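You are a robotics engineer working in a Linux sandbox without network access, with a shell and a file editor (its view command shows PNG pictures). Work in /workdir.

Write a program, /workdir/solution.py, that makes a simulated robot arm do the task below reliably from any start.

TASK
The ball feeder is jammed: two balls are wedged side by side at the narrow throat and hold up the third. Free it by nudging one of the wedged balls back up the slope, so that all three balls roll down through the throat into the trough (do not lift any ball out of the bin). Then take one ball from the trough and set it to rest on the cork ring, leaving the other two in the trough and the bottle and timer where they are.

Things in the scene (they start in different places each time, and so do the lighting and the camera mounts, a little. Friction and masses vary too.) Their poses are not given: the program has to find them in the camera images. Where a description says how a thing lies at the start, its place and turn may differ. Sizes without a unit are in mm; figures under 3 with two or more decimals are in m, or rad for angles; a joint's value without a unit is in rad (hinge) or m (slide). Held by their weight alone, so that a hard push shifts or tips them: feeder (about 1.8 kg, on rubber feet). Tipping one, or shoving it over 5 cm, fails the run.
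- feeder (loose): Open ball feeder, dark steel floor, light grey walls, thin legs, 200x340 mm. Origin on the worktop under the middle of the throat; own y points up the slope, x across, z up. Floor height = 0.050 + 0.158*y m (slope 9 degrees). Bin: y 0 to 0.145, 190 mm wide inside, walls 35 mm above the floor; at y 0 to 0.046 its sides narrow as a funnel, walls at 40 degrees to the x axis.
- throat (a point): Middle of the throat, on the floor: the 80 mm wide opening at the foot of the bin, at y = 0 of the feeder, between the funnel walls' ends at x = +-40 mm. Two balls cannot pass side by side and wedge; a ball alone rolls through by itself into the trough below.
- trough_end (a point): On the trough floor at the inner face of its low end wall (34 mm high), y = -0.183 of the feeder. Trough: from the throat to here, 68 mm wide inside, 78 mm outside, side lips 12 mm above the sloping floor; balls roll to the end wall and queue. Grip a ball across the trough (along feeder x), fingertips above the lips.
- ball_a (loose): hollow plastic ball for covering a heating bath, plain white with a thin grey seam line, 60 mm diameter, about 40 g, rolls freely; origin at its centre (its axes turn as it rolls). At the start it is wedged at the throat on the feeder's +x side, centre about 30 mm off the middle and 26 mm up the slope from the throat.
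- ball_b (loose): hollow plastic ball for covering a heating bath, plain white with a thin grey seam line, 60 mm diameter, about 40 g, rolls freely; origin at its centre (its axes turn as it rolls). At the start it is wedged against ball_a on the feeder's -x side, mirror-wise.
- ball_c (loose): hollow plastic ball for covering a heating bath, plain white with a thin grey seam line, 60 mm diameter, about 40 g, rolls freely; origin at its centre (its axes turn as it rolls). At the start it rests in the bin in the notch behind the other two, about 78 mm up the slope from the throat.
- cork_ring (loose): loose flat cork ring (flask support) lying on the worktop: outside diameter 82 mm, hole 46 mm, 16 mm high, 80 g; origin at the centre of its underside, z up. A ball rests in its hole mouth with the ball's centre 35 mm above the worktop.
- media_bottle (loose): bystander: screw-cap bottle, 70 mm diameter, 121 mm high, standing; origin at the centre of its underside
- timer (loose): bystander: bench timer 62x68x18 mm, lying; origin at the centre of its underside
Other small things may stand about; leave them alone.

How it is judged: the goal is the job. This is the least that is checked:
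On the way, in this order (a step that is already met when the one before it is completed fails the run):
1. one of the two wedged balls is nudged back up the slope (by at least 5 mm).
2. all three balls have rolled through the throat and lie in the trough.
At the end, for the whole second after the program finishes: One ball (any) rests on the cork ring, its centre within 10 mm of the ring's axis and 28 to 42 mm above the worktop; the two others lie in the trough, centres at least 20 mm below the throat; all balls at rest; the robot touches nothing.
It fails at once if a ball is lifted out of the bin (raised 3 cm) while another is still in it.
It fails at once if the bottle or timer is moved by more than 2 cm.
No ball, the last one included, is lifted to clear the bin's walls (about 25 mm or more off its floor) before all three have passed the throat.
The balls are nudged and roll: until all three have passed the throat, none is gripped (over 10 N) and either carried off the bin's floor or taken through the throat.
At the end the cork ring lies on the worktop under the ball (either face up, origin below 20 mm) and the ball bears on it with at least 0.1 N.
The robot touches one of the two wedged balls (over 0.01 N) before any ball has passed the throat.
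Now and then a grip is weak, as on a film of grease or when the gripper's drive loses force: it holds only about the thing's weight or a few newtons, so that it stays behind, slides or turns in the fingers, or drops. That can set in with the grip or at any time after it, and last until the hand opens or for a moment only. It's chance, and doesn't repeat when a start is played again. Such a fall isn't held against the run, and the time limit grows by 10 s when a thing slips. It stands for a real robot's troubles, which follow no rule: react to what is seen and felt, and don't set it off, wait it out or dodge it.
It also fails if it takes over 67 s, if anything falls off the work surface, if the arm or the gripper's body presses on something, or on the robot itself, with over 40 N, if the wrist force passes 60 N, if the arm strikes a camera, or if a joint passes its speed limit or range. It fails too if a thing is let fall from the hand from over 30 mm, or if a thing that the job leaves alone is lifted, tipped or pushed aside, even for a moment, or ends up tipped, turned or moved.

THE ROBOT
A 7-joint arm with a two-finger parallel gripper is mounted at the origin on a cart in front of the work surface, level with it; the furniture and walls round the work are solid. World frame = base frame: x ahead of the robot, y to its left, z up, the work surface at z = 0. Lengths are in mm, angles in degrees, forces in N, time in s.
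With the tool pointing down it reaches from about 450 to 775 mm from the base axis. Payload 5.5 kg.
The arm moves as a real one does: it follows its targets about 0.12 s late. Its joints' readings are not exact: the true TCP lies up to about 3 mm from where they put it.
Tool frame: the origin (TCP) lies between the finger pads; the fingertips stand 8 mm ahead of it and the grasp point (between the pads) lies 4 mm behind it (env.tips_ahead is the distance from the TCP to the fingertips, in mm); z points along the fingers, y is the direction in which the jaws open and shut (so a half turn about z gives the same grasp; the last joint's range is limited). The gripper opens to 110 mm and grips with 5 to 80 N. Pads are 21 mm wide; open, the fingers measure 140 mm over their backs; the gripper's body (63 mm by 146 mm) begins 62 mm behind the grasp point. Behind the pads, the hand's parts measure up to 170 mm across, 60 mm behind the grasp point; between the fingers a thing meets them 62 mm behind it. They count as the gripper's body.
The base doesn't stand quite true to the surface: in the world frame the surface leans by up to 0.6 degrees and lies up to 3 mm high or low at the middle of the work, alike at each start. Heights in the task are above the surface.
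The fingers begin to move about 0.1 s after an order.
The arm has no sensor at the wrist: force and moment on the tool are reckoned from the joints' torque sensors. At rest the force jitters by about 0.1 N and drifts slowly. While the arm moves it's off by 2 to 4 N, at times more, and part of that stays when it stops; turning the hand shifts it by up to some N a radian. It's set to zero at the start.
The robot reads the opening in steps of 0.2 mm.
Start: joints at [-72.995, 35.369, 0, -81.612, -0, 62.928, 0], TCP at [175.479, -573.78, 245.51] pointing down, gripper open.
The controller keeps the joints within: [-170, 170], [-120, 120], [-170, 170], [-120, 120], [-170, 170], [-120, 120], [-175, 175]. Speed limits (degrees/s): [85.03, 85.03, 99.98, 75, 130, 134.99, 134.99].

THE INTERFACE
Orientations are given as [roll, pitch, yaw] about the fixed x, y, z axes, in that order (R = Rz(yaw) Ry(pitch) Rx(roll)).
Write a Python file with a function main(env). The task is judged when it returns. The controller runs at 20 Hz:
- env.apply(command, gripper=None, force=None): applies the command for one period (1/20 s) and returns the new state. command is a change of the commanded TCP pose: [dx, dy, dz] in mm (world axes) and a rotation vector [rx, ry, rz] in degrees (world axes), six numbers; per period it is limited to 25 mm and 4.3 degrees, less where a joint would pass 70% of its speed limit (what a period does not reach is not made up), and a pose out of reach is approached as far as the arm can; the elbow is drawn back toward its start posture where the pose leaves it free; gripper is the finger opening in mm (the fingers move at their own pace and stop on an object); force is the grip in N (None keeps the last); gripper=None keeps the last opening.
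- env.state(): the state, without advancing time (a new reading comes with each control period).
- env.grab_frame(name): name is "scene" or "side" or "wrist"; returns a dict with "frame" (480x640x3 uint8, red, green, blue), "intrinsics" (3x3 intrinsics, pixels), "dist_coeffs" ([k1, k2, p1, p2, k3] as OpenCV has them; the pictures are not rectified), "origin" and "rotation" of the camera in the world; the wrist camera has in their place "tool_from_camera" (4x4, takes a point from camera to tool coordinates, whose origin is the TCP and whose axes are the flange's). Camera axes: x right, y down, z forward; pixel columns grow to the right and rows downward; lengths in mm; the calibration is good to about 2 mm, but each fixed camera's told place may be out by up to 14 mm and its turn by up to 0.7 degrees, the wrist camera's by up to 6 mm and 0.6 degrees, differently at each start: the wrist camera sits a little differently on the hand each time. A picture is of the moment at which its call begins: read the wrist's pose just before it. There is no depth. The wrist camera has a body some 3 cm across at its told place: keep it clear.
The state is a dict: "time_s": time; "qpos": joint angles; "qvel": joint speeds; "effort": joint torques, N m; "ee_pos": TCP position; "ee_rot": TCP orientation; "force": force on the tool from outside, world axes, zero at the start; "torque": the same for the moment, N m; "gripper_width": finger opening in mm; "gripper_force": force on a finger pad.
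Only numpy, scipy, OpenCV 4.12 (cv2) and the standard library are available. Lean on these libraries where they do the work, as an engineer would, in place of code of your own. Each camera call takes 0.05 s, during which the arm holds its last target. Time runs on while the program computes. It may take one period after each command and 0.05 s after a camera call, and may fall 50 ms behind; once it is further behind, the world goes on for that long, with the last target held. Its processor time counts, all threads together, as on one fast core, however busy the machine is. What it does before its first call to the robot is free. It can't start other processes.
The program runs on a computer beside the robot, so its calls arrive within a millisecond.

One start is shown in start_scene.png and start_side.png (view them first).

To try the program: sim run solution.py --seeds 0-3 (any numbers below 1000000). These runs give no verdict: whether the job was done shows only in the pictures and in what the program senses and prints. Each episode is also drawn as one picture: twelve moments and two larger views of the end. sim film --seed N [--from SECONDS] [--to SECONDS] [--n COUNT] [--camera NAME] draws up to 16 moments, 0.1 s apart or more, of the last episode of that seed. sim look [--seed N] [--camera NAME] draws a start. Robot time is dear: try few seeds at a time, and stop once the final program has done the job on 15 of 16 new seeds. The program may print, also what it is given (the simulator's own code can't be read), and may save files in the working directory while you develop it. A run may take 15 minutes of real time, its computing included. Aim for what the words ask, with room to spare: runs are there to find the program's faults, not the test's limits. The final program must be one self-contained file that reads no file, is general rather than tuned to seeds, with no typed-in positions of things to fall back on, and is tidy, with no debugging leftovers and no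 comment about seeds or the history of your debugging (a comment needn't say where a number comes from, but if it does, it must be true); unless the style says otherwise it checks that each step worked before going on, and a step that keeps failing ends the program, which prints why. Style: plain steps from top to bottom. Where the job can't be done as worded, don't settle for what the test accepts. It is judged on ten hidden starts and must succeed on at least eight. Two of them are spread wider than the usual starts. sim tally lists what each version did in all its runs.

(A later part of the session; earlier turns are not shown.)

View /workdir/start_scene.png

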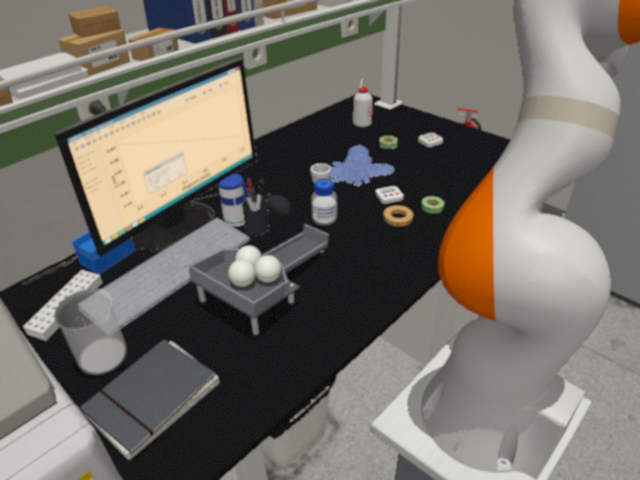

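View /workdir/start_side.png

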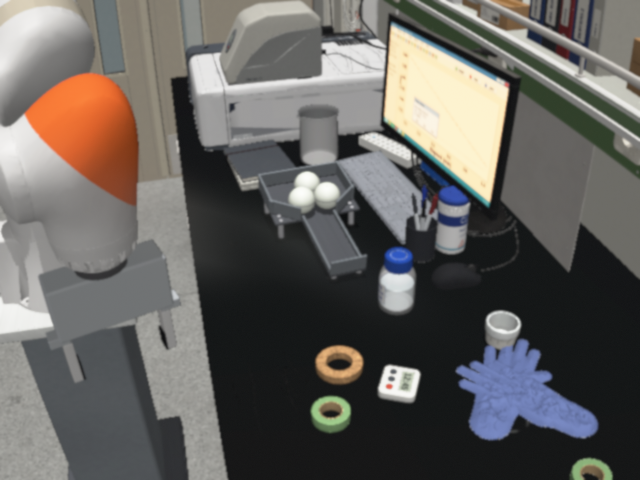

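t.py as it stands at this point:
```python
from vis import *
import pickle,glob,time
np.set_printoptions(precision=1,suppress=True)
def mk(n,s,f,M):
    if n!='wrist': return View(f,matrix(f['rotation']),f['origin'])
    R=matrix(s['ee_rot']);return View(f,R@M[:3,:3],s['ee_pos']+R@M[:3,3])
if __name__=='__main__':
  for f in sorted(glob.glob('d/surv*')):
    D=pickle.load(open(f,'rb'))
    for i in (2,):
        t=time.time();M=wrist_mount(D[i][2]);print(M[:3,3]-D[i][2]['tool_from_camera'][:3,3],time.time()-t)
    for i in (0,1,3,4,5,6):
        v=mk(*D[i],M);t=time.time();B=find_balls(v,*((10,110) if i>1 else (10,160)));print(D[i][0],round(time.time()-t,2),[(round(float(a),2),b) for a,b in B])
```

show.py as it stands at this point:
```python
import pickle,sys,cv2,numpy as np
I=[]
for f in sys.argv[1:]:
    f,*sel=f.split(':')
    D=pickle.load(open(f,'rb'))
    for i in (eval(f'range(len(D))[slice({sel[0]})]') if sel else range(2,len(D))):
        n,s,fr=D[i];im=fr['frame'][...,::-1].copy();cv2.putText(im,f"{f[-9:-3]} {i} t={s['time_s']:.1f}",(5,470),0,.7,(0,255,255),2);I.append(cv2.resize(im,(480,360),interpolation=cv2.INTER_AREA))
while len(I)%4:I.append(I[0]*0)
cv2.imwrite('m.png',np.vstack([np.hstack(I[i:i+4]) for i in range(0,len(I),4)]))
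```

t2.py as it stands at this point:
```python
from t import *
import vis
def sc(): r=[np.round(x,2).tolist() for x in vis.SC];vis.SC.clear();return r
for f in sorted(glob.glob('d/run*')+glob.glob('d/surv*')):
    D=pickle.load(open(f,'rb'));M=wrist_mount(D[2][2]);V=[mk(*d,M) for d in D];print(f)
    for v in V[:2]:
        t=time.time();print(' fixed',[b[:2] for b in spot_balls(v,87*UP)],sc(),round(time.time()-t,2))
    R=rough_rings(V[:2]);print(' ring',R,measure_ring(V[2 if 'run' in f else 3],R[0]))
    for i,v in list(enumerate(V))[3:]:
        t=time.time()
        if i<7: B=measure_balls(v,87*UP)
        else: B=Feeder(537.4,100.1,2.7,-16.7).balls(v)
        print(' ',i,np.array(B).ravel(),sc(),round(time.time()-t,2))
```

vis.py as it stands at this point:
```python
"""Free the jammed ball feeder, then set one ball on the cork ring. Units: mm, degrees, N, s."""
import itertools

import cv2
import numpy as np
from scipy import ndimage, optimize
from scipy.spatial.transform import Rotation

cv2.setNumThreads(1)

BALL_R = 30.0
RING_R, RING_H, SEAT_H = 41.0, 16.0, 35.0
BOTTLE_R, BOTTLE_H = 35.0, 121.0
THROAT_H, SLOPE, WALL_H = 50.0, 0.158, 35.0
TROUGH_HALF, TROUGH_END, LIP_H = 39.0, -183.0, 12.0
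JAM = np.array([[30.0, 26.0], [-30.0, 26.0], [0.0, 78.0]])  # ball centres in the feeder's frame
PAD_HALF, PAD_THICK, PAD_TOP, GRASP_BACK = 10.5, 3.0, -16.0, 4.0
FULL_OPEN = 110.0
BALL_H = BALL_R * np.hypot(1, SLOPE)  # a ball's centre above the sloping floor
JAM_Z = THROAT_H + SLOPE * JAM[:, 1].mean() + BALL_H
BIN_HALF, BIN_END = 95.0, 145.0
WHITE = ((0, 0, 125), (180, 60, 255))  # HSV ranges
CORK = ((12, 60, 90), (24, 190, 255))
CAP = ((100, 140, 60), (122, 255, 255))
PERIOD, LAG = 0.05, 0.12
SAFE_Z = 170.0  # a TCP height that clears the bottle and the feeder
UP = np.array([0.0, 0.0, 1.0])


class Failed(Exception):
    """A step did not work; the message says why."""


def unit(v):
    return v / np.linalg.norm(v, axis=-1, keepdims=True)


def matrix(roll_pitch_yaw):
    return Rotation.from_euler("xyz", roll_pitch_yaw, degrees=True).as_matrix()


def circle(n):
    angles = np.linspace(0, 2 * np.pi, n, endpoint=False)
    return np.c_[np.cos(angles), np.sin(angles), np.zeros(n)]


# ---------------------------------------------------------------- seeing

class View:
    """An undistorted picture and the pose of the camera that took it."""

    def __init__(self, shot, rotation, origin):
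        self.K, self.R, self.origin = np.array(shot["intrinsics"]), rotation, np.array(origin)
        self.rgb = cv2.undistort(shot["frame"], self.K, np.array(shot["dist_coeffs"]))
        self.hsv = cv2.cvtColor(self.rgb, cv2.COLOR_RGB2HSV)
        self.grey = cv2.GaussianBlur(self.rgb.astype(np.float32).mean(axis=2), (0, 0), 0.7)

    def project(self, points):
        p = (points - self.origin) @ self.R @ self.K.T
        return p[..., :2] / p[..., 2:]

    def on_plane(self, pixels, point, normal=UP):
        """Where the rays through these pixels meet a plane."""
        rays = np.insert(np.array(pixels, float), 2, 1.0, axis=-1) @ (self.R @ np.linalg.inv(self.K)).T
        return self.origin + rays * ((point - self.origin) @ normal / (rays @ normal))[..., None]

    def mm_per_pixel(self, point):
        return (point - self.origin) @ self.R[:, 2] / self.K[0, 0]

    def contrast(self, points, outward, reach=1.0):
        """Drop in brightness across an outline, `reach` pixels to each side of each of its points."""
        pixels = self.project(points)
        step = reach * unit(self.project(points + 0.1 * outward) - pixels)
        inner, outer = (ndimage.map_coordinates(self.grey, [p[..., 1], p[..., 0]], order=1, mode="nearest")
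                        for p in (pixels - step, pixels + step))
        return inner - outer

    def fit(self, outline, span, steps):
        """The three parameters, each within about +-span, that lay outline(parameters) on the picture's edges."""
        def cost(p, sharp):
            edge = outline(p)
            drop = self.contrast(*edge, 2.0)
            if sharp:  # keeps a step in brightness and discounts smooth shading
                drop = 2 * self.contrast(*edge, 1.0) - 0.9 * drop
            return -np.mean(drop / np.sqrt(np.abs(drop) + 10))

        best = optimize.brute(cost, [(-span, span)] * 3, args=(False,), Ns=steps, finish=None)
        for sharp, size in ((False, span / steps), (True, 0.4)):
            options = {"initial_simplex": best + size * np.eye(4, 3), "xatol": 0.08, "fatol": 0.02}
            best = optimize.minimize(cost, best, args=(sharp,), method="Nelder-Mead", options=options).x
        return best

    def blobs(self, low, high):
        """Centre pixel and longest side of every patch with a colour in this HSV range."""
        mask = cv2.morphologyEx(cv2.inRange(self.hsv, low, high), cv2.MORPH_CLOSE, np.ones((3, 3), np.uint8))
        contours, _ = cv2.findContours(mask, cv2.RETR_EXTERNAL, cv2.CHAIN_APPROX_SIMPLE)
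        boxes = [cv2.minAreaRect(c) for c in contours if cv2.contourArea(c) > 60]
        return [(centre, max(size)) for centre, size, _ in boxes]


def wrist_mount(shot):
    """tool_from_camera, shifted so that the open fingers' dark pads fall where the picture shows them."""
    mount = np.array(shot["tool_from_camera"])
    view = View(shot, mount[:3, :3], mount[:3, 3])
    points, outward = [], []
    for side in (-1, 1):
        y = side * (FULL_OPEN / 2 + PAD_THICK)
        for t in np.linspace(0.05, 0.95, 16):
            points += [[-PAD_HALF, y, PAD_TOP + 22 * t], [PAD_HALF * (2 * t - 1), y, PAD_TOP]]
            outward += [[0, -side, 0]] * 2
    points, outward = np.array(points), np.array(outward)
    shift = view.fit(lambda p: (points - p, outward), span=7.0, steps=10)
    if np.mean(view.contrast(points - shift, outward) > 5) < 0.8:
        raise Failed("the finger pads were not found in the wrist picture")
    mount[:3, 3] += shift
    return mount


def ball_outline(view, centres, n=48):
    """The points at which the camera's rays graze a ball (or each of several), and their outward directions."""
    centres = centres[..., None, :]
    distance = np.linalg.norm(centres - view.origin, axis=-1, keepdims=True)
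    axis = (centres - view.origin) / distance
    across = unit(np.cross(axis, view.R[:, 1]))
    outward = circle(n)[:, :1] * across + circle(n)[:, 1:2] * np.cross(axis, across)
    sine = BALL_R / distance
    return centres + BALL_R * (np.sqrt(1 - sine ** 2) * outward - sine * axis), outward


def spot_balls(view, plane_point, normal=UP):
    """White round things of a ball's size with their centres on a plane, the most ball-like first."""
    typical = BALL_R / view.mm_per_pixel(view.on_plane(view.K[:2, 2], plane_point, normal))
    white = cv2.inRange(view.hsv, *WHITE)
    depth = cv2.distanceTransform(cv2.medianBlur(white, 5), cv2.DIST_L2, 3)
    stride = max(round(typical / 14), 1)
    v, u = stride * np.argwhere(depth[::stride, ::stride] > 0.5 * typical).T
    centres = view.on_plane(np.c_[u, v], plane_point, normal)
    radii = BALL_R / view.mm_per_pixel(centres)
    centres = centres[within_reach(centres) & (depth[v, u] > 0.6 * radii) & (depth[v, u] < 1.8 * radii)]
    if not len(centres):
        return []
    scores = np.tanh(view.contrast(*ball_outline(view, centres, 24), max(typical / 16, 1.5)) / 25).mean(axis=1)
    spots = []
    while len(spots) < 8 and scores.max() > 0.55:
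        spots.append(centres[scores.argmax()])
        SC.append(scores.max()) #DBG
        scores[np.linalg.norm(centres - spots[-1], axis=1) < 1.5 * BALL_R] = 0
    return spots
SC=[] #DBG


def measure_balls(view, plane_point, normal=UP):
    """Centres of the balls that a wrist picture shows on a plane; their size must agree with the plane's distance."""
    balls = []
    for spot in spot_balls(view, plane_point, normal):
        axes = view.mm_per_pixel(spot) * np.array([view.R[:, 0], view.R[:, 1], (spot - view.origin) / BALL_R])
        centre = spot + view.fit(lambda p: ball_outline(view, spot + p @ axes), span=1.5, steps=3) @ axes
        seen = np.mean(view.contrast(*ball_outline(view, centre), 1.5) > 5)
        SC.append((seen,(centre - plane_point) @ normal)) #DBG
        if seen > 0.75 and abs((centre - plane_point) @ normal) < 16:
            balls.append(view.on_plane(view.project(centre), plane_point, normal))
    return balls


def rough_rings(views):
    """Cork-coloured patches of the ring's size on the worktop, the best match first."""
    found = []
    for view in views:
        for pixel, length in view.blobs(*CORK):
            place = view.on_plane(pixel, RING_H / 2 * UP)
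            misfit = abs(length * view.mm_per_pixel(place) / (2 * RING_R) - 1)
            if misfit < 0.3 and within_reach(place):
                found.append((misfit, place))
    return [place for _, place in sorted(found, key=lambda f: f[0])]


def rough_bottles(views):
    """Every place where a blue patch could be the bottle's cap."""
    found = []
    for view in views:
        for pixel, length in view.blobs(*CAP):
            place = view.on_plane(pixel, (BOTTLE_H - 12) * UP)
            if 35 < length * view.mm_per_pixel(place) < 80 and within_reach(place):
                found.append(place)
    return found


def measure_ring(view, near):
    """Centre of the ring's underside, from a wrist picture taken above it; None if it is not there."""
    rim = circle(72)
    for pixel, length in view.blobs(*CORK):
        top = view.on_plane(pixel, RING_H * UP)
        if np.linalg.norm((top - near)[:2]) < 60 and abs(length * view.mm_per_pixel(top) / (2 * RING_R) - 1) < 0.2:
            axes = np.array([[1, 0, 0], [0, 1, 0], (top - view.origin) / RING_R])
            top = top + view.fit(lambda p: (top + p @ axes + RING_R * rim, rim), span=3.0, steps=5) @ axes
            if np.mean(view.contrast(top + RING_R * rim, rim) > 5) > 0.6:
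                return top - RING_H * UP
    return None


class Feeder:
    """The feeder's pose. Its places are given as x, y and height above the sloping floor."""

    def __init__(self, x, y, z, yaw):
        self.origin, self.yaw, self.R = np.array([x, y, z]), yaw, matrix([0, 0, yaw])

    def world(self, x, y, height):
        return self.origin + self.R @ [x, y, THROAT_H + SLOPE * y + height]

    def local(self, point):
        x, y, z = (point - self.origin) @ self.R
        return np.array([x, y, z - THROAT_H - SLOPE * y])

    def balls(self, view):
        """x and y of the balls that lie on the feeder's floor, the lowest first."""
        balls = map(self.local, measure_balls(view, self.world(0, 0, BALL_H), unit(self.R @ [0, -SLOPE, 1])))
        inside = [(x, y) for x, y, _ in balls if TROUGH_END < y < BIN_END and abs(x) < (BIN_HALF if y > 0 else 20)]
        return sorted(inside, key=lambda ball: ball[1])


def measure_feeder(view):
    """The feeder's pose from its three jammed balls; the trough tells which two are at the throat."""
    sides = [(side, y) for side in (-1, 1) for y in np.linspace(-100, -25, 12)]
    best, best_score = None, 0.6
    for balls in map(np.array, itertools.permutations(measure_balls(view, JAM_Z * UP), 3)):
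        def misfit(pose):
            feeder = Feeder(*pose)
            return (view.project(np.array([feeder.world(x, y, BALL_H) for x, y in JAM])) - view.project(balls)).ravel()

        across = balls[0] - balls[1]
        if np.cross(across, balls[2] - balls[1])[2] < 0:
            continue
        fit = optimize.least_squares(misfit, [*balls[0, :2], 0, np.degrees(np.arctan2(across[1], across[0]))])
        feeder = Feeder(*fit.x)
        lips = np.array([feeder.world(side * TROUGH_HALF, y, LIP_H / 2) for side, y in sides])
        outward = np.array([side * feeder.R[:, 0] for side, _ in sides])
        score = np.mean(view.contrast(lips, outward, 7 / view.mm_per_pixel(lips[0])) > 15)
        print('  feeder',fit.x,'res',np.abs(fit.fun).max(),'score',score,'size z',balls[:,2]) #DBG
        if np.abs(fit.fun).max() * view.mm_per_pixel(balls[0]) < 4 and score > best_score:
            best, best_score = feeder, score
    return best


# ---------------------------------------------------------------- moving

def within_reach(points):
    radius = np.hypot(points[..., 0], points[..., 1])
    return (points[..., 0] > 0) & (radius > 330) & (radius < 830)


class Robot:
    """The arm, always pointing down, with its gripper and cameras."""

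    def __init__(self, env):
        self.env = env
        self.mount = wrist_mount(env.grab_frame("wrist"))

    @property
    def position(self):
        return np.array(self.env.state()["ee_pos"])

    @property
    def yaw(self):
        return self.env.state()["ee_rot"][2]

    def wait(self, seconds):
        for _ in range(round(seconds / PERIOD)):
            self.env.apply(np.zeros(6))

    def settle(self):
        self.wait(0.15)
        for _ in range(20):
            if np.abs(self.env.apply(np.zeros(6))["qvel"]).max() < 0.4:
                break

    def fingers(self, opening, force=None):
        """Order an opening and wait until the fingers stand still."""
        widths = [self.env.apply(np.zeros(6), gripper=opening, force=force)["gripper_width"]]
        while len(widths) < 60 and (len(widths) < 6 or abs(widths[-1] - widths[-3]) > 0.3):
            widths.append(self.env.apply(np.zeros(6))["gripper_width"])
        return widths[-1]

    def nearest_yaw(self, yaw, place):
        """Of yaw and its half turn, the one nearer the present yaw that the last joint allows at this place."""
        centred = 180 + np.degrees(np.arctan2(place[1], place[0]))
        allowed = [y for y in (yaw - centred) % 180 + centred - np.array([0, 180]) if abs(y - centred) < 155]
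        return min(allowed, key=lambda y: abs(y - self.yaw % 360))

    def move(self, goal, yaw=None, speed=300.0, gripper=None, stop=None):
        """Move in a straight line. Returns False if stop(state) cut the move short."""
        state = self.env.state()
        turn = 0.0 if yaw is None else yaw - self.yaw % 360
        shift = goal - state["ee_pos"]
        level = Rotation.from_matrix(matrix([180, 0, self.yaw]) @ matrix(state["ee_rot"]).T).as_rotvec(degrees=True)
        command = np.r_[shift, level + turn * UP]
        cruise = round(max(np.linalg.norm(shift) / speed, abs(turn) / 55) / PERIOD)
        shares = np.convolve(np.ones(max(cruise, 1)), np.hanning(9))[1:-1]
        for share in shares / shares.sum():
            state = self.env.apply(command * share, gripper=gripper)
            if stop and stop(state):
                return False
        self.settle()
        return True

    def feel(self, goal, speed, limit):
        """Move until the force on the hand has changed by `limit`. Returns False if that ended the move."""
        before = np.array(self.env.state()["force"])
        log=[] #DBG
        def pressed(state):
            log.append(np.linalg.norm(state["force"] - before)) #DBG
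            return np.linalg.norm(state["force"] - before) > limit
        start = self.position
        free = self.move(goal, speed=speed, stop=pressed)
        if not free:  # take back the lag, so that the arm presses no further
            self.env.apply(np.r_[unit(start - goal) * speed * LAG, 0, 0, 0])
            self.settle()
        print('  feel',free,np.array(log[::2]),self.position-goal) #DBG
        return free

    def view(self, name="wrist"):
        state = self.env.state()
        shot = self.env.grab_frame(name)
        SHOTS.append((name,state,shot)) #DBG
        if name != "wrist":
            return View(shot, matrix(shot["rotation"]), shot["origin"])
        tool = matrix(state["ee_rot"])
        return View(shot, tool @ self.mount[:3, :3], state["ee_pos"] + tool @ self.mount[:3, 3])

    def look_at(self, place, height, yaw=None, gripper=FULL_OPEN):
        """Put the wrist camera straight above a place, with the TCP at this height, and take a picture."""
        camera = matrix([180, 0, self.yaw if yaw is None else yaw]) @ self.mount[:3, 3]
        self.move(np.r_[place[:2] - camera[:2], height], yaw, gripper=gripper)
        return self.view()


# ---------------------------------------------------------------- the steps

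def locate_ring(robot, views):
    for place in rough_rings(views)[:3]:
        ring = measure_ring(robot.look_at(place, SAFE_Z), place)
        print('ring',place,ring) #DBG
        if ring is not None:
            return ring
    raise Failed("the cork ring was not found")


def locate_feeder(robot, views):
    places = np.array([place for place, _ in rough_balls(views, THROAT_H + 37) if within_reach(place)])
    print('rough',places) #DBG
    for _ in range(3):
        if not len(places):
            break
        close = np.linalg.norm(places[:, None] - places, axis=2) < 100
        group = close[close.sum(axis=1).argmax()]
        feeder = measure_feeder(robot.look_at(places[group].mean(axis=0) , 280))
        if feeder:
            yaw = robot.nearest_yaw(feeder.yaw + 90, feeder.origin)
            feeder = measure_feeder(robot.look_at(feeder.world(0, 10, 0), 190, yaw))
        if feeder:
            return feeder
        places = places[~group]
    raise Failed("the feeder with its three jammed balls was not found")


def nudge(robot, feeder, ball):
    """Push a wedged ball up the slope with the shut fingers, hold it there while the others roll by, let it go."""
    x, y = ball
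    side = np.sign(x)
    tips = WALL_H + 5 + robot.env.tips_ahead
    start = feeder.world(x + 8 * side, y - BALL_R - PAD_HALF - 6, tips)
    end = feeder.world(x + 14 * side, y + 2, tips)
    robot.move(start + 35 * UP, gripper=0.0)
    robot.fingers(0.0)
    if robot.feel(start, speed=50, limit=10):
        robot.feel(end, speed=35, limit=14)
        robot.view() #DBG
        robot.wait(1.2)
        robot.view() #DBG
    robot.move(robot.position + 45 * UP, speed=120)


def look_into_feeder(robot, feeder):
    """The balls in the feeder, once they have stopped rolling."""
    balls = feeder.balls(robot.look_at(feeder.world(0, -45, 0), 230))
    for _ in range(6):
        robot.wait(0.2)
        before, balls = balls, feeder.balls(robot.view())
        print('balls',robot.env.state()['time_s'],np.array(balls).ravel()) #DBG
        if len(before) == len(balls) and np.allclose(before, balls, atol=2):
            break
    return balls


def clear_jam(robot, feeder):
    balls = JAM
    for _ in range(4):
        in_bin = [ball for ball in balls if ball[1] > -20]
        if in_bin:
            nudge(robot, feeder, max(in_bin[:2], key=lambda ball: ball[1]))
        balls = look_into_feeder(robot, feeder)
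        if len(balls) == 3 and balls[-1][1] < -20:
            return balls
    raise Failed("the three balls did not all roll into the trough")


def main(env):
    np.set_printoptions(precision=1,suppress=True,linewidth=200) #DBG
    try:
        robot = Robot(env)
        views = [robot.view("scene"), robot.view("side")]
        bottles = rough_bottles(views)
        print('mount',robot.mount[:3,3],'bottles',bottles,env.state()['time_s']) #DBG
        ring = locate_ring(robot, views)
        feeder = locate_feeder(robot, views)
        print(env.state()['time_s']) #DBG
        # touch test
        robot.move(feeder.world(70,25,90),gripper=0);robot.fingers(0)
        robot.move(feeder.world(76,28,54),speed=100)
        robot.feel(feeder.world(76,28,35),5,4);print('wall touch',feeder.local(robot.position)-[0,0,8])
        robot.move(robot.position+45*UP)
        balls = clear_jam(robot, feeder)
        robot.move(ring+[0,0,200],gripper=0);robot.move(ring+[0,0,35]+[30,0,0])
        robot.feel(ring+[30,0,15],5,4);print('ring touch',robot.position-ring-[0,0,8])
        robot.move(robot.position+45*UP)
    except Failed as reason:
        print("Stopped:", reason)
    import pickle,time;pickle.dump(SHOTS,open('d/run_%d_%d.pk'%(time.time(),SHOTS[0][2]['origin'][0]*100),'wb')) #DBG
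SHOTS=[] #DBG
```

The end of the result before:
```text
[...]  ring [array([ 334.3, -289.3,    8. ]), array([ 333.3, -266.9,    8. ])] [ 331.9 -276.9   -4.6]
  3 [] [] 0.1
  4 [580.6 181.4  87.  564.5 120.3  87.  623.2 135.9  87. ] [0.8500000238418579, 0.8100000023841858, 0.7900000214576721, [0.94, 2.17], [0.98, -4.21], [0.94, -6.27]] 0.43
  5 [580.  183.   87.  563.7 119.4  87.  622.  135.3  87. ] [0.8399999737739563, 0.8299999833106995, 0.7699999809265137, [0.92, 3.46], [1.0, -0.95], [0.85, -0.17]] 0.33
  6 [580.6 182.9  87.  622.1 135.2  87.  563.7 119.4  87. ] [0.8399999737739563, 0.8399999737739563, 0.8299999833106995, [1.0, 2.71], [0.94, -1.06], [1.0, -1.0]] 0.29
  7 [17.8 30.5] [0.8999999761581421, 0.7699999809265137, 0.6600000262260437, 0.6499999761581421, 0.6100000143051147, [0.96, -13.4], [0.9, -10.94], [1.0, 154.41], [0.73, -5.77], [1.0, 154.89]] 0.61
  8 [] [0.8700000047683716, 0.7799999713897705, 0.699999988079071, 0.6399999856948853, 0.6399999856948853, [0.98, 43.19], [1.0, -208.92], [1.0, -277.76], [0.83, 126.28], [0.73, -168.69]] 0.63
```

```bash
cd /workdir; python3 - <<'E'
s=open('vis.py').read()
s=s.replace('''            if sharp:  # keeps a step in brightness and discounts smooth shading
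                drop = 2 * self.contrast(*edge, 1.0) - 0.9 * drop
''','''            if not sharp:
                return -10 * np.mean(np.tanh(drop / 40))
            drop = 2 * self.contrast(*edge, 1.0) - 0.9 * drop  # keeps a step in brightness, discounts smooth shading
''')
s=s.replace('seen > 0.75 and','seen > 0.7 and')
s=s.replace("        SC.append(scores.max()) #DBG\n","").replace("SC=[] #DBG\n","").replace("        SC.append((seen,(centre - plane_point) @ normal)) #DBG\n","")
a=s.index('    def look_at');b=s.index('# ---------------------------------------------------------------- the steps')
s=s[:a]+'''    def look_at(self, place, height, yaw=None):
        """Put the wrist camera straight above a place, with the TCP at this height, and take a picture."""
        camera = matrix([180, 0, self.yaw if yaw is None else yaw]) @ self.mount[:3, 3]
        self.move(np.r_[place[:2] - camera[:2], height], yaw, gripper=FULL_OPEN)
        return self.view()

    def look_over(self, place, height, yaw=None):
        """Take a wrist picture with a place in the middle of the part that the hand does not hide."""
        forward = matrix([180, 0, self.yaw if yaw is None else yaw])[:, 0]
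        return self.look_at(place - 0.12 * (height - self.mount[2, 3] - place[2]) * forward, height, yaw)


'''+s[b:]
a=s.index('def locate_feeder');b=s.index('def nudge')
s=s[:a]+'''def locate_feeder(robot, views):
    pairs = [(a + b) / 2 for a, b in itertools.product(*(spot_balls(view, JAM_Z * UP) for view in views))
             if np.linalg.norm(a - b) < 90]
    if not pairs:
        raise Failed("the fixed cameras do not show the balls")
    close = np.linalg.norm(np.array(pairs)[:, None] - pairs, axis=2) < 70
    place = np.mean(np.array(pairs)[close[close.sum(axis=1).argmax()]], axis=0)
    print('rough',np.array(pairs)[:,:2].ravel(),place) #DBG
    for height in (290, 250, 330):
        feeder = measure_feeder(robot.look_over(place, height))
        if feeder:
            yaw = robot.nearest_yaw(feeder.yaw + 90, feeder.origin)
            feeder = measure_feeder(robot.look_over(feeder.world(0, 20, BALL_H), height - 100, yaw))
        if feeder:
            return feeder
    raise Failed("the feeder with its three jammed balls was not found")


'''+s[b:]
s=s.replace("robot.look_at(feeder.world(0, -45, 0), 230)","robot.look_over(feeder.world(0, -60, BALL_H), 270)")
s=s.replace("tips = WALL_H + 5 +","tips = WALL_H + 7 +")
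a=s.index("        # touch test");b=s.index("    except Failed")
s=s[:a]+'''        # touch test
        robot.move(feeder.world(70,25,90),gripper=0);robot.fingers(0)
        robot.move(feeder.world(70,23,54),speed=100)
        robot.feel(feeder.world(70,23,35),4,3);print('wall touch',feeder.local(robot.position)-[0,0,8])
        robot.move(robot.position+45*UP)
        robot.move(feeder.world(70,110,90));robot.move(feeder.world(70,110,18),speed=100)
        robot.feel(feeder.world(70,110,0),4,3);print('floor touch',feeder.local(robot.position)-[0,0,8])
        robot.move(feeder.world(70,110,90))
        balls = clear_jam(robot, feeder)
        robot.move(ring+[0,0,200],gripper=0);robot.move(ring+[0,0,32]+[0,30,0])
        robot.feel(ring+[0,30,15],4,3);print('ring touch',robot.position-ring-[0,0,8])
        robot.move(robot.position+45*UP)
'''+s[b:]
open('vis.py','w').write(s)
E
rm d/run*; sim run vis.py --seeds 1-3
```

```text
seed 1: ran (29.95 s, 0.8 s of it while the program computed)
  peaks (forces smoothed over 0.04 s; joint_speed as a share of its limit): {'wrist_N': 5.08, 'joint_speed': 0.67}
  printed:
    mount [ -72.5   20.9 -126. ] bottles [array([ 679.8, -256.9,  109. ]), array([ 683.8, -289.3,  109. ]), array([ 804. , -178.2,  109. ])] 0.15
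    ring [ 334.3 -289.3    8. ] [ 332.9 -278.7   -2. ]
    rough [ 617.8 -333.8  606.4  148.6  582.5  176.8  576.   140.7  595.3  119.2  571.4  147.4  564.8  111.3  623.8  129.9  599.9  158.1  593.3  122. ] [590.4 139.3  87.2]
      feeder [618.9 175.1   7.9 135.8] res 1.1688413908823918 score 0.20833333333333334 size z [87.2 87.2 87.2]
      feeder [599.6 102.4   3.2  15.1] res 0.11900363091410782 score 1.0 size z [87.2 87.2 87.2]
      feeder [ 546.3  155.3    8.2 -105.4] res 1.132625037313744 score 0.125 size z [87.2 87.2 87.2]
      feeder [618.5 174.5   7.8 136. ] res 2.6533390543465316 score 0.375 size z [87.2 87.2 87.2]
      feeder [599.2 101.9   2.8  15.1] res 0.12513318664218787 score 1.0 size z [87.2 87.2 87.2]
      feeder [ 546.   154.9    7.9 -105.8] res 2.6345763992789557 score 0.08333333333333333 size z [87.2 87.2 87.2]
    7.3167
      feel False [0.3 0.4 0.5 0.2 0.7 0.8 1.  1.  0.6 0.7 0.7 0.9 0.7 0.9 1.2 1.2 1.3 1.1 0.6 3.5] [ 0.1  0.  12.4]
    wall touch [70.1 23.  39.4]
      feel False [0.3 0.3 0.4 0.5 0.5 0.9 1.3 1.2 1.1 1.2 1.2 0.9 1.2 1.4 1.8] [-0.   0.1 13.1]
    floor touch [ 70.  110.1   5.1]
      feel True [0.2 0.9 0.9 1.1 1.5 1.1 2.1 1.6 1.4 0.8] [-0. -0.  0.]
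      feel True [0.2 0.5 1.4 2.1 2.8 2.4 1.7 1.1 1.7 2.5 1.  0.6 0.7 1.8 1.1 1.5 1.1] [ 0. -0. -0.]
    balls 25.7917 [  -9.5 -102.    11.3  -46. ]
    balls 26.7167 [  -9.4 -102.    11.4  -46.1]
    balls 27.75 [  -9.5 -102.    11.4  -46.1]
    balls 28.65 [  -9.5 -101.9   11.4  -46.1]
    Stopped: the three balls did not all roll into the trough
seed 2: ran (34.03 s, 0.38 s of it while the program computed)
  peaks (forces smoothed over 0.04 s; joint_speed as a share of its limit): {'wrist_N': 8.08, 'joint_speed': 0.58}
  printed:
    mount [ -75.    25.7 -127.4] bottles [array([ 653.7, -382.8,  109. ]), array([ 690.4, -405.2,  109. ])] 0.15
    ring [ 598.1 -266.     8. ] [ 615.7 -294.7   -1.5]
    rough [524.2  80.4 493.3  88.5 550.9 102.6 520.  110.7 544.2 138.8] [526.5 104.2  87.2]
      feeder [573.   84.9   1.6 105.3] res 0.7210960331752858 score 0.25 size z [87.2 87.2 87.2]
      feeder [519.6  31.2   1.7 -14.9] res 0.16524597312630362 score 0.875 size z [87.2 87.2 87.2]
      feeder [ 499.9  104.1    2.7 -134.8] res 0.3790734644420297 score 0.3333333333333333 size z [87.2 87.2 87.2]
      feeder [520.3  31.9   1.6 -14.9] res 0.06585068011264639 score 1.0 size z [87.2 87.2 87.2]
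      feeder [573.2  85.    6.8 106. ] res 2.7451881768853923 score 0.2916666666666667 size z [87.2 87.2 87.2]
      feeder [ 500.7  104.3    6.7 -135.9] res 2.758802375785706 score 0.3333333333333333 size z [87.2 87.2 87.2]
    8.3833
      feel False [0.4 0.1 0.3 0.4 0.8 0.7 1.4 1.  1.2 1.5 1.2 1.3 1.4 1.3 0.8 1.3 1.3 1.  1.9] [ 0.1 -0.  12.6]
    wall touch [70.1 23.  39.6]
      feel False [0.4 0.3 0.2 0.4 0.6 0.9 0.9 1.1 1.1 1.6 1.6 1.5 2.2 1.9 4.3] [ 0.1  0.1 13.4]
    floor touch [ 70.  110.1   5.4]
      feel True [0.3 0.2 0.4 1.2 1.4 2.4 1.3 1.4 1.2 0.8] [-0.  0.  0.]
      feel True [0.1 0.3 1.  1.5 3.2 2.3 3.3 4.1 3.6 2.2 1.5 2.3 4.  3.5 3.4 2.6 1.9] [ 0. -0. -0.]
    balls 26.75 [  11.7 -157.5   -8.9 -102.2    9.7  -45.4]
    balls 27.075 [  11.6 -157.5   -9.2 -102.2   11.5  -46. ]
      feel False [0.2 0.3 0.5 0.5 0.7 0.7 0.8 1.4 1.2 0.9 4.6] [ 0.  -0.  13.9]
    ring touch [ 0.  30.  20.9]
seed 3: ran (31.15 s, 0.4 s of it while the program computed)
  peaks (forces smoothed over 0.04 s; joint_speed as a share of its limit): {'wrist_N': 17.18, 'joint_speed': 0.69}
  printed:
    mount [ -69.9   25.1 -124.7] bottles [array([ 715. , -292.1,  109. ]), array([ 708.4, -309.9,  109. ]), array([ 805.6, -173.1,  109. ])] 0.15
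    ring [ 412.4 -245.5    8. ] [ 408.  -237.3   -1. ]
    rough [631.7 -23.7 599.2 -26.5 615.    1.9 615.6 -50.7 583.  -53.6 598.8 -25.1 642.2 -43.6 609.6 -46.5 625.5 -18.1] [613.4 -31.8  87.2]
      feeder [646.2  -0.    5.7 123.2] res 1.2236499514999366 score 0.16666666666666666 size z [87.2 87.2 87.2]
      feeder [ 571.2   -3.7    7.7 -118. ] res 1.0340966666346105 score 0.25 size z [87.2 87.2 87.2]
      feeder [611.2 -66.9   1.6   2.3] res 0.1516839930442586 score 1.0 size z [87.2 87.2 87.2]
      feeder [645.7  -0.9   6.9 123.3] res 2.5550585994948847 score 0.20833333333333334 size z [87.2 87.2 87.2]
      feeder [ 570.6   -4.     7.  -118.5] res 2.538097953623719 score 0.125 size z [87.2 87.2 87.2]
      feeder [610.8 -67.4   1.9   2.4] res 0.21771315960637594 score 1.0 size z [87.2 87.2 87.2]
    5.825
      feel False [0.6 0.3 0.2 0.3 0.3 0.4 0.8 0.9 1.1 0.8 1.  1.3 0.9 0.9 1.3 1.1 0.8 0.7 0.8 2.8] [ 0.1 -0.  12.2]
    wall touch [70.1 23.  39.2]
      feel False [0.2 0.2 0.5 0.3 0.6 0.9 0.3 1.1 1.2 0.6 0.9 1.1 1.4 1.5 1.3 3.9] [ 0.   0.1 12.9]
    floor touch [ 70.  110.1   4.9]
      feel True [0.2 0.1 1.  1.  1.3 1.8 0.5 1.1 1.9 1.2] [-0. -0.  0.]
      feel True [0.3 0.4 1.2 2.6 2.4 3.1 3.  1.2 1.3 1.1 1.4 2.6 2.  2.6 2.  2.3 2. ] [ 0. -0. -0.]
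    balls 23.3833 [  11.7 -157.2   -9.  -101.7   -1.6  -42.9]
    balls 23.6333 [  11.7 -157.3   -9.  -101.7    4.5  -44. ]
    balls 23.9417 [  11.7 -157.3   -9.  -101.7   11.4  -46. ]
    balls 24.3 [  11.7 -157.3   -9.  -101.7   11.4  -46. ]
      feel False [ 0.3  0.3  0.4  0.7  0.6  0.8  0.8  0.9  0.9  1.2  1.3  1.4 13.2] [-0.  -0.  13.1]
    ring touch [-0.  30.  20.1]
seed 1 drawn, picture: /workdir/pics/film_10_1.png
seed 2 drawn, picture: /workdir/pics/film_10_2.png
seed 3 drawn, picture: /workdir/pics/film_10_3.png
3 run
```

```bash
cd /workdir; cat > t3.py <<'E'
from t import *
np.set_printoptions(precision=2,suppress=True)
T=np.linspace(.1,.9,20)
def edges(w,th,top,hw,back,closed):
    E=[]
    for s in (-1,1):
        y=s*(w/2+th)
        E.append(([[-hw,y,top+(8-top)*t] for t in T],[0,-s,0]))
        if not closed or s<0: E.append(([[hw*(2*t-1)*(1 if not closed else .5)-(5 if closed else 0),y,top] for t in T],[0,-s,0]))
        E.append(([[-hw,y+s*10*t,8] for t in T],[-1,0,0]))
    return E
for f in sorted(glob.glob('d/surv*')):
    D=pickle.load(open(f,'rb'));M0=D[2][2]['tool_from_camera'];M=wrist_mount(D[2][2])
    V=[(View(D[i][2],M0[:3,:3],M0[:3,3]),D[i][1]['gripper_width']) for i in (3,4,6)]
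    # locate the edges once, then fit geometry
    obs=[]
    for k,(v,w) in enumerate(V):
        for j,(P,o) in enumerate(edges(w,3,-16,10.5,0,w<5)):
            P=np.array(P)-(M-M0)[:3,3];px=v.project(P);d=unit(px[-1]-px[0]);n=np.array([-d[1],d[0]])
            S=np.arange(-3.5,3.51,.1);q=px[:,None]+S[:,None]*n
            g=ndimage.map_coordinates(v.grey,[q[...,1],q[...,0]],order=3).mean(0);dg=np.abs(g[10:]-g[:-10]);i=dg.argmax()
            if dg[i]>12: obs.append((k,j,px.mean(0)+n*S[i+5],n))
    def res(p):
        r=[]
        for k,j,c,n in obs:
            v,w=V[k];P=np.array(edges(w,p[3],p[4],10.5,0,w<5)[j][0])-p[:3];Rr=Rotation.from_rotvec([0,0,p[5]/57.3]).as_matrix()
            P=(P-v.origin)@Rr+v.origin
            r.append((v.project(P).mean(0)-c)@n)
        return r
    r=optimize.least_squares(res,[*(M-M0)[:3,3],3,-16,0]);print((M-M0)[:3,3],'->',r.x,np.array(r.fun))
E
python3 t3.py; python3 show.py $(ls d/run*13871.pk):7,11
```

View /workdir/m.png

```text
[-3.53  1.81  4.77] -> [ -3.69   1.62   2.16   2.73 -18.61   0.14] [-0.1  -0.1  -0.01 -0.21 -0.17 -0.21 -0.1  -0.1  -0.11 -0.17  0.12  0.18
 -0.2  -0.08]
[-5.14  0.69  3.05] -> [ -4.97   0.79   0.54   2.64 -18.71  -0.12] [ 0.1   0.1   0.08  0.01 -0.03 -0.    0.1  -0.02  0.11  0.27 -0.19 -0.31
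  0.01  0.17  0.07]
[-2.6  -4.14  4.44] -> [ -2.73  -4.34   1.54   2.69 -18.88   0.12] [-0.09  0.   -0.24 -0.12 -0.01 -0.16 -0.19  0.   -0.12 -0.01  0.04  0.12
 -0.06  0.02  0.19 -0.1 ]
```

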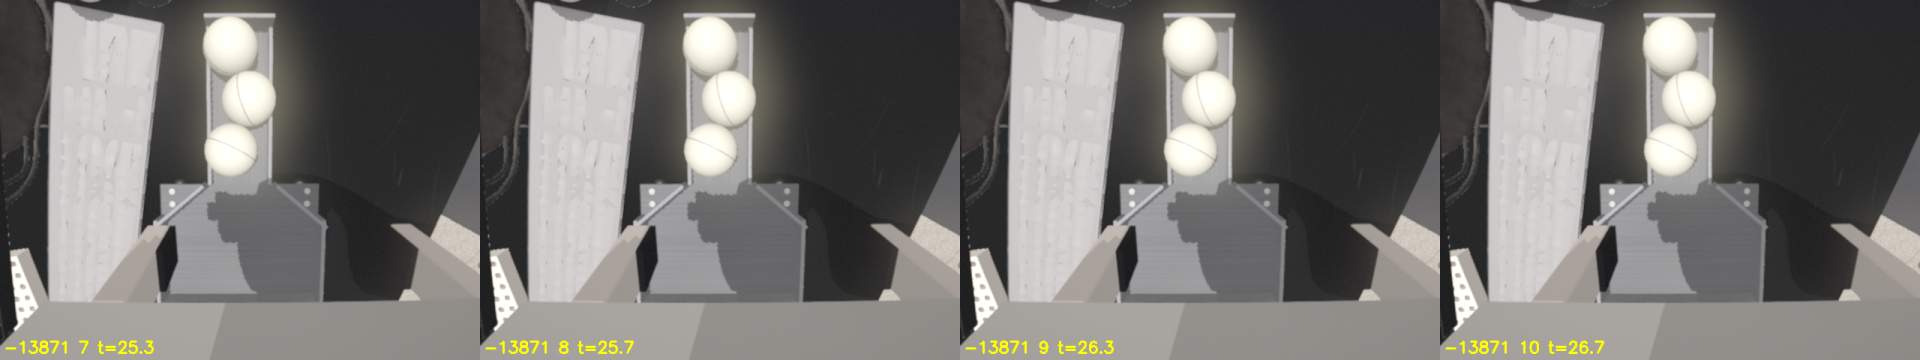

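```bash
cd /workdir; sed -i 's/= 10.5, 3.0, -16.0, 4.0/= 10.5, 3.0, -18.7, 4.0/; s/PAD_TOP + 22 \* t/PAD_TOP + 24 * t/' vis.py; cat > t2.py <<'E'
from t import *
D=pickle.load(open(glob.glob('d/run*13871.pk')[0],'rb'));M=wrist_mount(D[2][2])
fd=measure_feeder(mk(*D[4],M))
v=mk(*D[8],M);pp,n=fd.world(0, 0, BALL_H), unit(fd.R @ [0, -SLOPE, 1])
im=cv2.resize(v.rgb[:260,220:420,::-1],None,fx=4,fy=4,interpolation=cv2.INTER_CUBIC)
for spot in spot_balls(v,pp,n):
    axes = v.mm_per_pixel(spot) * np.array([v.R[:, 0], v.R[:, 1], (spot - v.origin) / BALL_R])
    c = spot + v.fit(lambda p: ball_outline(v, spot + p @ axes), span=1.5, steps=3) @ axes
    print(fd.local(spot),fd.local(c),v.contrast(*ball_outline(v,c),1.5).round(),np.tanh(v.contrast(*ball_outline(v,spot,24),2.3)/25).mean())
    for u,w in (v.project(ball_outline(v,c)[0])-[220,0]+.5)*4: cv2.circle(im,(int(u),int(w)),1,(0,0,255),-1)
cv2.imwrite('m.png',im)
E
python3 t2.py
```

View /workdir/m.png

```text
  feeder [618.7 174.3  10.9 136.1] res 2.617426146333969 score 0.375 size z [87.2 87.2 87.2]
  feeder [599.4 101.7   5.9  15.1] res 0.1551738452010909 score 1.0 size z [87.2 87.2 87.2]
  feeder [ 546.2  154.7   11.  -105.8] res 2.599167100342072 score 0.08333333333333333 size z [87.2 87.2 87.2]
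[ 12.  -45.8  30.4] [ 11.4 -45.4  26.1] [103. 102. 102. 102.  66.  16.  40.  45.  37.  36.  35.  36.  35.  43.
  28.  25.  39.  54.  42.  28.  29.  28.  31.  33.  39.  33.  51.  36.
  41.  36.  37.  38.  29.  32.  31.  30.  29.  29.  31.  32.  33.  40.
  32.  16.  87. 105. 103. 102.] 0.8879959
[ -10.  -103.    30.4] [  -9.7 -102.    24.8] [33. 34. 35. 39. 40. 59. 69. 57. 39. 35. 38. 47. 64. 71. 44. 39. 40. 41.
 23. 23. 81. 83. 82. 79. 79. 77. 75. 71. 64. 19. 32. 42. 38. 39. 36. 25.
 37. 27. -1. -5. 16. 26. 33. 25. 25. 27. 29. 32.] 0.82444865
[  11.4 -157.7   30.4] [  11.1 -163.4    7.6] [29. 35. 33. 39. 30. 43. 61. 71. 77. 45. 27. 25. 25. 22. 22. 49. 74. 75.
 72. 71. 65. 36. 32. 29. 26. 24. 30. 29. 27. 20. 18. 15. 14.  6. 13. 18.
 20. 22. 25. 20. 21. 19. 23. 22. 25. 29. 30. 30.] 0.73730755
```

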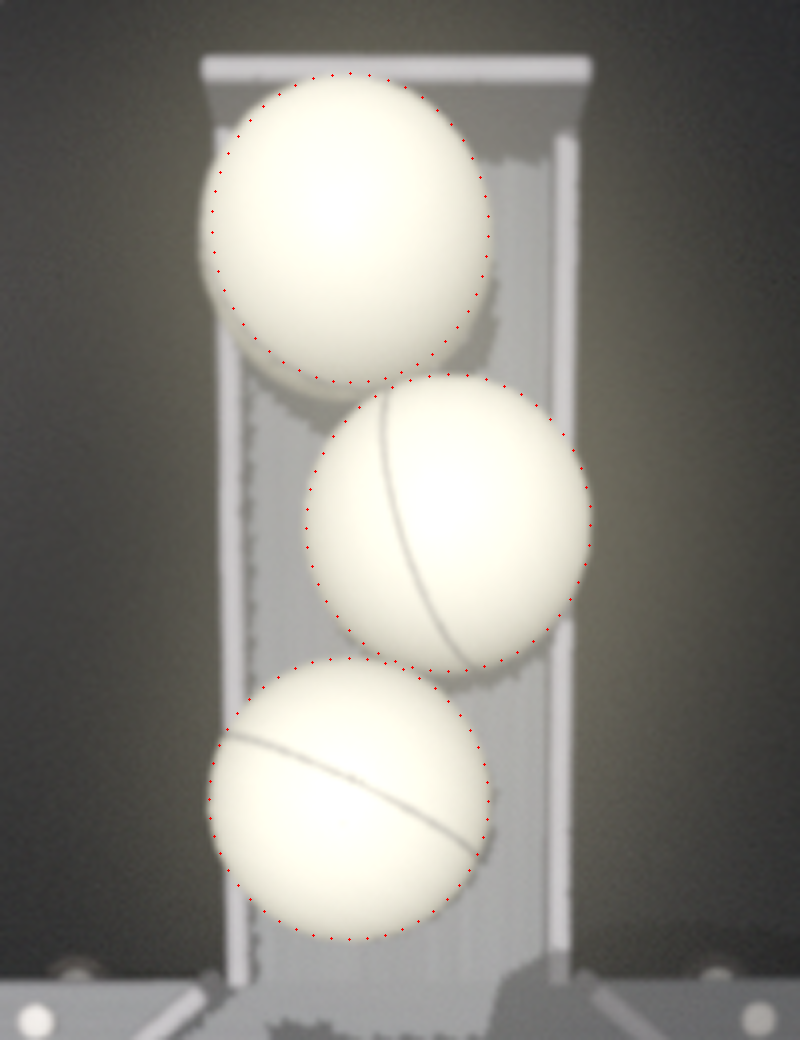

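```bash
cd /workdir; python3 - <<'E'
s=open('vis.py').read()
a=s.index('    def fit(');b=s.index('    def blobs')
s=s[:a]+'''    def fit(self, outline, span, steps):
        """The three parameters, each within +-span, that lay outline(parameters) on the picture's edges."""
        def cost(p, reach):
            edge = outline(p)
            # A sharp step in brightness survives this difference, smooth shading does not.
            drop = 2 * self.contrast(*edge, reach) - 0.9 * self.contrast(*edge, 2 * reach)
            return -np.mean(drop / np.sqrt(np.abs(drop) + 10))

        best = optimize.brute(cost, [(-0.8 * span, 0.8 * span)] * 3, args=(1.7,), Ns=steps, finish=None)
        for reach, size in ((1.7, span / steps), (1.0, 0.4)):
            options = {"initial_simplex": best + size * np.eye(4, 3), "xatol": 0.08, "fatol": 0.02}
            best = optimize.minimize(cost, best, args=(reach,), method="Nelder-Mead",
                                     bounds=[(-span, span)] * 3, options=options).x
        return best

'''+s[b:]
a=s.index('def measure_balls');b=s.index('def rough_rings')
s=s[:a]+'''def measure_balls(view, plane_point, normal=UP):
    """Centres of the balls that a wrist picture shows on a plane."""
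    balls = []
    for spot in spot_balls(view, plane_point, normal):
        axes = np.array([view.R[:, 0], view.R[:, 1], 0.7 * (spot - view.origin) / BALL_R])
        centre = spot + view.fit(lambda p: ball_outline(view, spot + p @ axes), span=2.5, steps=3) @ axes
        if np.mean(view.contrast(*ball_outline(view, centre), 1.5) > 5) > 0.7:
            balls.append(view.on_plane(view.project(centre), plane_point, normal))
    return balls


'''+s[b:]
s=s.replace('span=7.0, steps=10','span=8.0, steps=10').replace("span=3.0, steps=5","span=4.0, steps=5").replace(",'size z',balls[:,2]","")
open('vis.py','w').write(s)
E
cat > t2.py <<'E'
from t import *
for f in sorted(glob.glob('d/run*')+glob.glob('d/surv*')):
    D=pickle.load(open(f,'rb'));M=wrist_mount(D[2][2]);V=[mk(*d,M) for d in D];print(f,(M-D[2][2]['tool_from_camera'])[:3,3])
    R=rough_rings(V[:2]);print(' ring',measure_ring(V[2 if 'run' in f else 3],R[0]))
    import io,contextlib
    for i in ((3,4) if 'run' in f else (4,5)):
        with contextlib.redirect_stdout(io.StringIO()): fd=measure_feeder(V[i])
        print('  ',fd.origin,round(fd.yaw,1))
    if 'run' in f:
      for v in V[7:11]:
        t=time.time();print('   ',np.array(fd.balls(v)).ravel(),round(time.time()-t,2))
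E
python3 t2.py
```

```text
Traceback (most recent call last):
  File "/workdir/t2.py", line 3, in <module>
    D=pickle.load(open(f,'rb'));M=wrist_mount(D[2][2]);V=[mk(*d,M) for d in D];print(f,(M-D[2][2]['tool_from_camera'])[:3,3])
                                  ~~~~~~~~~~~^^^^^^^^^
  File "/workdir/vis.py", line 114, in wrist_mount
    raise Failed("the finger pads were not found in the wrist picture")
vis.Failed: the finger pads were not found in the wrist picture
```

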